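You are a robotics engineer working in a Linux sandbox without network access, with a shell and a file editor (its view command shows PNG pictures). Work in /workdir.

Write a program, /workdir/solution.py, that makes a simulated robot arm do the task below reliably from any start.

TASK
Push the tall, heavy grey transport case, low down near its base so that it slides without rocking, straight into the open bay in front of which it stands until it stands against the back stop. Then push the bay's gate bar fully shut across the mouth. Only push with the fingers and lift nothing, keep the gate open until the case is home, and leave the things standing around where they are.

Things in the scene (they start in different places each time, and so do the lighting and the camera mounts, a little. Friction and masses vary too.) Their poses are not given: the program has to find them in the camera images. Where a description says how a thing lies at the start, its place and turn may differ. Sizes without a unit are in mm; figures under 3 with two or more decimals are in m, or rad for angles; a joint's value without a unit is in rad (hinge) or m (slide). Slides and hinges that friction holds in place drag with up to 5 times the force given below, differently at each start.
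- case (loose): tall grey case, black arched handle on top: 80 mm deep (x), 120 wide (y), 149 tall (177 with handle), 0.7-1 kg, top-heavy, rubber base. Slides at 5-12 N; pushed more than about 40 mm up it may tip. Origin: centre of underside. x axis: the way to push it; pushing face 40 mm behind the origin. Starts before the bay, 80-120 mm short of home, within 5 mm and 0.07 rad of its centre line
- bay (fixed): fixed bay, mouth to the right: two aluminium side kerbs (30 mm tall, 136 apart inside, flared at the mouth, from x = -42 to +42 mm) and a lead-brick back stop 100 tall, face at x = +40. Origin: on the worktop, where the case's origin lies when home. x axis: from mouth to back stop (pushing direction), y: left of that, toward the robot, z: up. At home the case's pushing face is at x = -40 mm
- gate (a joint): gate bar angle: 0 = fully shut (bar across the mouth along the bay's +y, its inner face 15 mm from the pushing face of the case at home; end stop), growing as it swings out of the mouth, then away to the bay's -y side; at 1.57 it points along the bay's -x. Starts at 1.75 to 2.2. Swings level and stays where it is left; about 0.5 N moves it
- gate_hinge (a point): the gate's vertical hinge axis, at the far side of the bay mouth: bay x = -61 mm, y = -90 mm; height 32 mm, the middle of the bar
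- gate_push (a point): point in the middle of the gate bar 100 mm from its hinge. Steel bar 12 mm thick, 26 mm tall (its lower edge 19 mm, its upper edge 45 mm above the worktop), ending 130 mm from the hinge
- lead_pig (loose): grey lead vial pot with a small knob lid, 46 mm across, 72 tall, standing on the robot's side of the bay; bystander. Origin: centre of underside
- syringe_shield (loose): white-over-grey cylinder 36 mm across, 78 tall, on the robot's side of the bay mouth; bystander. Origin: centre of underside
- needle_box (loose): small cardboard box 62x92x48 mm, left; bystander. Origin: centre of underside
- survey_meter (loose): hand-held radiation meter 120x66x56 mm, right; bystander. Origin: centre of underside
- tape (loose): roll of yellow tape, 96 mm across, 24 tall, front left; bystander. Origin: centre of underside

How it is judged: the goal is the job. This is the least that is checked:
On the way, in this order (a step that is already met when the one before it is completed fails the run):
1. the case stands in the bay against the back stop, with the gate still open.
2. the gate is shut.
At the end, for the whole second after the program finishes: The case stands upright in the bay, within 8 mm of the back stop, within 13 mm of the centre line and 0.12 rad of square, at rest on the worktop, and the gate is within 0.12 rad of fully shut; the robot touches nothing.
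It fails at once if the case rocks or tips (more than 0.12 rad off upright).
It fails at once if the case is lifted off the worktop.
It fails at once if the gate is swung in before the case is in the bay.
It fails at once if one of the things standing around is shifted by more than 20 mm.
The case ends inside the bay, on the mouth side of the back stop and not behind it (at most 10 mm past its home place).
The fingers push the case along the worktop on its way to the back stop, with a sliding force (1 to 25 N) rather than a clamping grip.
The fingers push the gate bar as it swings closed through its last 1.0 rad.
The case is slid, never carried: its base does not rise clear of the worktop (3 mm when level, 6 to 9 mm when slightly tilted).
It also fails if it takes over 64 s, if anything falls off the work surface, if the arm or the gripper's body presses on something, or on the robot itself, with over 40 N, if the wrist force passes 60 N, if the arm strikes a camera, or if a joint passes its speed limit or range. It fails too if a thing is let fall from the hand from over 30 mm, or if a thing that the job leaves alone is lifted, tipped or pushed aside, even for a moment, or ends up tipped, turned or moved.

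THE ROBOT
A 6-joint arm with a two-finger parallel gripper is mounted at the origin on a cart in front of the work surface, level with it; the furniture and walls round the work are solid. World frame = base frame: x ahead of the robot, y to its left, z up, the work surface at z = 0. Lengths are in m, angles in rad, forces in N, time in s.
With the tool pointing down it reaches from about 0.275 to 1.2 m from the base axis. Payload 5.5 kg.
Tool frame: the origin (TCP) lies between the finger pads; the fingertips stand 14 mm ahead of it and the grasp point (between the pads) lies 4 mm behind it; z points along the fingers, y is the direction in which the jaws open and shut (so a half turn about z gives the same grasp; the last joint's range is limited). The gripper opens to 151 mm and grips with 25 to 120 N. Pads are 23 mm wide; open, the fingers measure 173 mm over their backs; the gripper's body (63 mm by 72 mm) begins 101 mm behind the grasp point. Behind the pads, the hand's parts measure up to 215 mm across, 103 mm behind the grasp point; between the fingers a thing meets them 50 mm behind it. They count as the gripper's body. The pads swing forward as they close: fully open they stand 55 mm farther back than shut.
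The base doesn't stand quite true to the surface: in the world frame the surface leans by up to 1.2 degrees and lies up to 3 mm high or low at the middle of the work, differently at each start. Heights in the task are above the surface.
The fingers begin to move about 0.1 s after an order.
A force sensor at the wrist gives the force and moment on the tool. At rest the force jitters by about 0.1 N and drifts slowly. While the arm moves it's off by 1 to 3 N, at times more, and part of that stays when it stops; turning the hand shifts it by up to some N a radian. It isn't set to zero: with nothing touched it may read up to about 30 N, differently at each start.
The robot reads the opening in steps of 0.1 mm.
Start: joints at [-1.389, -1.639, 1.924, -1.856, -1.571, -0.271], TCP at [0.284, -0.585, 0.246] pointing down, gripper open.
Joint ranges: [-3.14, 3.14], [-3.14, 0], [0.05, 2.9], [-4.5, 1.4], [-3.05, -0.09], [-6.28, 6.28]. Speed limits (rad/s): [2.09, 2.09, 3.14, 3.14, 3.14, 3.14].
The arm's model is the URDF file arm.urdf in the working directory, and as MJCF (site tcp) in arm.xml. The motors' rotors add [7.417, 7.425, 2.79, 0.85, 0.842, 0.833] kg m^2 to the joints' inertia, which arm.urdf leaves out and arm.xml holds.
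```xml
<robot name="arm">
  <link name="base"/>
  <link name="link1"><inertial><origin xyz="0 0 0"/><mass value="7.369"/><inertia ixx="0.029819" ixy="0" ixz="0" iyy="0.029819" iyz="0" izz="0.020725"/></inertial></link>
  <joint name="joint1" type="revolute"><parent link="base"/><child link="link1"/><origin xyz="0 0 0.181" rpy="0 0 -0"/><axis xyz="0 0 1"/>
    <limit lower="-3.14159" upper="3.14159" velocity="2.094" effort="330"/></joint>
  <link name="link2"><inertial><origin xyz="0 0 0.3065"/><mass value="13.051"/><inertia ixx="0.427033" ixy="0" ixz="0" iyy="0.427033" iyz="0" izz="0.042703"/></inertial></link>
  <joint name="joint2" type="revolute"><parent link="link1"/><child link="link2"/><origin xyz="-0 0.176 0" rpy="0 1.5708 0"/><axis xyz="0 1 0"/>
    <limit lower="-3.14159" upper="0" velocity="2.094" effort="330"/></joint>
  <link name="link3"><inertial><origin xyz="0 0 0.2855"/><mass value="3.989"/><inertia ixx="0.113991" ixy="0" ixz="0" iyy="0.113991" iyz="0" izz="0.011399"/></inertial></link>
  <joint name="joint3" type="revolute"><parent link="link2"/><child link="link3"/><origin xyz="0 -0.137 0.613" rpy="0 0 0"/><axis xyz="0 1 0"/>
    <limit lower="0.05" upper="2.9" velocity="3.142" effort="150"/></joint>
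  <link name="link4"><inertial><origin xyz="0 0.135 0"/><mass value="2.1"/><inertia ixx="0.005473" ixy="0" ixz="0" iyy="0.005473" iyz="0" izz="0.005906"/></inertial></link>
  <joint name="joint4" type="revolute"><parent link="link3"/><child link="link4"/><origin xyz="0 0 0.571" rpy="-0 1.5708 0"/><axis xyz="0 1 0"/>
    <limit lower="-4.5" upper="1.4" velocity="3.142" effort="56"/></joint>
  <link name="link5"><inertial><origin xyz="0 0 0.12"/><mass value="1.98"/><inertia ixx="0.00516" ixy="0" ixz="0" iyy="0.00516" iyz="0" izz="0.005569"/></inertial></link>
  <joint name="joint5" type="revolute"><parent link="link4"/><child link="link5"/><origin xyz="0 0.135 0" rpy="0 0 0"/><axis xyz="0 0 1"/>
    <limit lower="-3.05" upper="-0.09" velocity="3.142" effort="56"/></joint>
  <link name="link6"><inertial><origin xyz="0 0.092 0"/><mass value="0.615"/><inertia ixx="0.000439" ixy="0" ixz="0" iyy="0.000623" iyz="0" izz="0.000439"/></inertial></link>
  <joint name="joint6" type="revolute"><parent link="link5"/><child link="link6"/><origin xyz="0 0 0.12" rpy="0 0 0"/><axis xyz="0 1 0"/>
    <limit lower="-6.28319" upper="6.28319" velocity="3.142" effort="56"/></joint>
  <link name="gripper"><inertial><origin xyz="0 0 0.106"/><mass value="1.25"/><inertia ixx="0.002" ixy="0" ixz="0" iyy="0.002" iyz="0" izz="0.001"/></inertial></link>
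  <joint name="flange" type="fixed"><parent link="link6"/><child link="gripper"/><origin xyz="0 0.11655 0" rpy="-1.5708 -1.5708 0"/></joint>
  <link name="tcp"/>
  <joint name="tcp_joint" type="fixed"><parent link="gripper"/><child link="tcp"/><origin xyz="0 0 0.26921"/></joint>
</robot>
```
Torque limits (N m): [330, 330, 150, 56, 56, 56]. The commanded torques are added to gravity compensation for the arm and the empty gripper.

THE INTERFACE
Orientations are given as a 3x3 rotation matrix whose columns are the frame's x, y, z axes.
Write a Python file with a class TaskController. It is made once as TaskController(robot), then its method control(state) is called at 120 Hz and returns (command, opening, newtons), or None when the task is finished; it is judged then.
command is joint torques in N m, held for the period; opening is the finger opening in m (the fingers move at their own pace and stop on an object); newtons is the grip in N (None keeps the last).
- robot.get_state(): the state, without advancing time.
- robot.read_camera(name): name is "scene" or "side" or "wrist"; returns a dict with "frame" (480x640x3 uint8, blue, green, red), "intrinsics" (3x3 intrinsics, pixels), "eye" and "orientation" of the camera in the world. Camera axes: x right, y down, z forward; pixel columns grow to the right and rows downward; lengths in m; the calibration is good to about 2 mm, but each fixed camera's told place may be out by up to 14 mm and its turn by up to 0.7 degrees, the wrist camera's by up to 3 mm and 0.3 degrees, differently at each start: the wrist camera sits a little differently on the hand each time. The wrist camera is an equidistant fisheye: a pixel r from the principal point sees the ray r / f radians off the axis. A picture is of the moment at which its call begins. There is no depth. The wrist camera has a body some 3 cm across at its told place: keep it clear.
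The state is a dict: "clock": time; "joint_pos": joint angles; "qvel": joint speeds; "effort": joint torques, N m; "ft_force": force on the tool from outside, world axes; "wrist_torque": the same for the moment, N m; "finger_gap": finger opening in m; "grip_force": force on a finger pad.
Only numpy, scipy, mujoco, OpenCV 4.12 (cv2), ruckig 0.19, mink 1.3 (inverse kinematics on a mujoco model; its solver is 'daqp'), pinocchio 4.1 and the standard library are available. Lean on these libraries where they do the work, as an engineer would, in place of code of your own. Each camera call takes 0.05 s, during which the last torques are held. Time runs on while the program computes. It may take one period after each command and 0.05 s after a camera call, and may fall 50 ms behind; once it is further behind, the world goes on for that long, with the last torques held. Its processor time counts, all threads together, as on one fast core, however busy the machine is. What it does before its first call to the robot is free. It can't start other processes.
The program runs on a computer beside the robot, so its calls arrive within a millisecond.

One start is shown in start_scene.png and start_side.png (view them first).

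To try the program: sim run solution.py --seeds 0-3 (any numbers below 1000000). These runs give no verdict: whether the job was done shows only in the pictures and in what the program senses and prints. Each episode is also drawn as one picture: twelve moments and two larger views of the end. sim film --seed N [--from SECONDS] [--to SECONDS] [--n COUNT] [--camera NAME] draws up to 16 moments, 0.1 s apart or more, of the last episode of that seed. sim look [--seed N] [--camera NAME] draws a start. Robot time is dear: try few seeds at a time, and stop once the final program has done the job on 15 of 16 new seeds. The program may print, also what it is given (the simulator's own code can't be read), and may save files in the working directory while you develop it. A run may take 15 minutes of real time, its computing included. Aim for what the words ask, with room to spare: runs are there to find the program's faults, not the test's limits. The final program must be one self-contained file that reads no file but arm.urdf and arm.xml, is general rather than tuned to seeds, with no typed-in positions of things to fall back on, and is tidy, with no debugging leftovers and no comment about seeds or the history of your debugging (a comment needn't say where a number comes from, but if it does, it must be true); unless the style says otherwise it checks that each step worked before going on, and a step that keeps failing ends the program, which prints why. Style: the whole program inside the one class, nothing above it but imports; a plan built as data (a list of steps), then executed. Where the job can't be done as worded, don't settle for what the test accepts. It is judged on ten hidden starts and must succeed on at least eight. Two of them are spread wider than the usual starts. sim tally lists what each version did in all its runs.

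View /workdir/start_scene.png

View /workdir/start_side.png

```bash
cd /workdir; ls -la; cat arm.xml; sim --help; nproc
```

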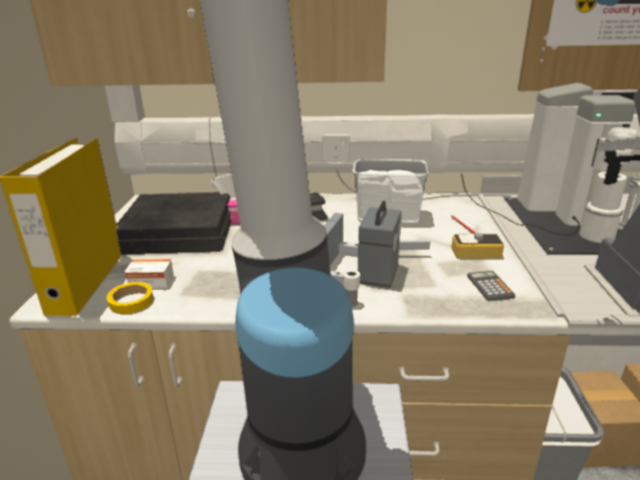

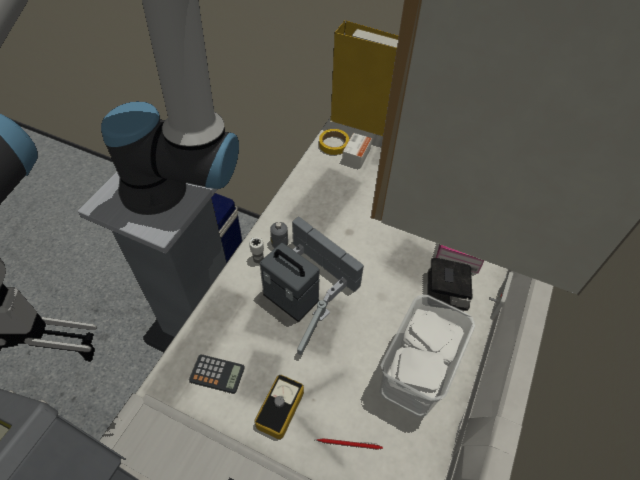

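```text
total 640
drwxr-xr-x  3 agent agent   4096 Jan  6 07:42 .
drwxr-xr-x 23 root  root    4096 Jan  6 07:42 ..
-rw-r--r--  1 agent agent   2863 Jan  1  1970 arm.urdf
-rw-r--r--  1 agent agent   1917 Jan  1  1970 arm.xml
drwxr-xr-x  2 agent agent   4096 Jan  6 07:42 pics
-rw-r--r--  1 agent agent 305201 Jan  1  1970 start_scene.png
-rw-r--r--  1 agent agent 326813 Jan  1  1970 start_side.png
<mujoco model="arm">
  <compiler angle="radian" eulerseq="XYZ"/>
  <worldbody>
    <body name="link1" pos="0 0 0.181" euler="0 0 -0">
      <joint name="joint1" axis="0 0 1" range="-3.14159 3.14159" armature="7.42"/>
      <inertial pos="0 0 0" mass="7.369" fullinertia="0.029819 0.029819 0.020725 0 0 0"/>
      <body name="link2" pos="-0 0.176 0" euler="0 1.5708 0">
        <joint name="joint2" axis="0 1 0" range="-3.14159 0" armature="7.43"/>
        <inertial pos="0 0 0.3065" mass="13.051" fullinertia="0.427033 0.427033 0.042703 0 0 0"/>
        <body name="link3" pos="0 -0.137 0.613" euler="0 0 0">
          <joint name="joint3" axis="0 1 0" range="0.05 2.9" armature="2.79"/>
          <inertial pos="0 0 0.2855" mass="3.989" fullinertia="0.113991 0.113991 0.011399 0 0 0"/>
          <body name="link4" pos="0 0 0.571" euler="-0 1.5708 0">
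            <joint name="joint4" axis="0 1 0" range="-4.5 1.4" armature="0.85"/>
            <inertial pos="0 0.135 0" mass="2.1" fullinertia="0.005473 0.005473 0.005906 0 0 0"/>
            <body name="link5" pos="0 0.135 0" euler="0 0 0">
              <joint name="joint5" axis="0 0 1" range="-3.05 -0.09" armature="0.842"/>
              <inertial pos="0 0 0.12" mass="1.98" fullinertia="0.00516 0.00516 0.005569 0 0 0"/>
              <body name="link6" pos="0 0 0.12" euler="0 0 0">
                <joint name="joint6" axis="0 1 0" range="-6.28319 6.28319" armature="0.833"/>
                <inertial pos="0 0.092 0" mass="0.615" fullinertia="0.000439 0.000623 0.000439 0 0 0"/>
                <body name="gripper" pos="0 0.11655 0" euler="-1.5708 -1.5708 0">
                  <inertial pos="0 0 0.106" mass="1.25" diaginertia="0.002 0.002 0.001"/>
                  <site name="tcp" pos="0 0 0.26921"/>
                </body>
              </body>
            </body>
          </body>
        </body>
      </body>
    </body>
  </worldbody>
</mujoco>usage: sim [-h] {run,look,film,tally} ...

positional arguments:
  {run,look,film,tally}

options:
  -h, --help            show this help message and exit
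4
```

```bash
cd /workdir; sim run --help; sim look --help; sim film --help; for s in 1 2 3 4; do sim look --seed $s --camera side; done; sim look --seed 1 --camera wrist; ls pics; python -c "import mujoco,sys;print(mujoco.__version__,sys.version)"; pip list 2>/dev/null
```

```text
usage: sim run [-h] [--seeds SEEDS] [--film] program

positional arguments:
  program

options:
  -h, --help     show this help message and exit
  --seeds SEEDS
  --film
usage: sim look [-h] [--seed SEED] [--camera CAMERA]

options:
  -h, --help       show this help message and exit
  --seed SEED
  --camera CAMERA
usage: sim film [-h] [--seed SEED] [--from START] [--to STOP] [--n N]
                [--camera CAMERA]

options:
  -h, --help       show this help message and exit
  --seed SEED
  --from START
  --to STOP
  --n N
  --camera CAMERA
picture: /workdir/pics/look_1.png
picture: /workdir/pics/look_2.png
picture: /workdir/pics/look_3.png
picture: /workdir/pics/look_4.png
picture: /workdir/pics/look_5.png
look_1.png
look_2.png
look_3.png
look_4.png
look_5.png
3.10.0 3.13.15 (main, Aug  5 2026, 12:25:43) [GCC 15.3.0]
```

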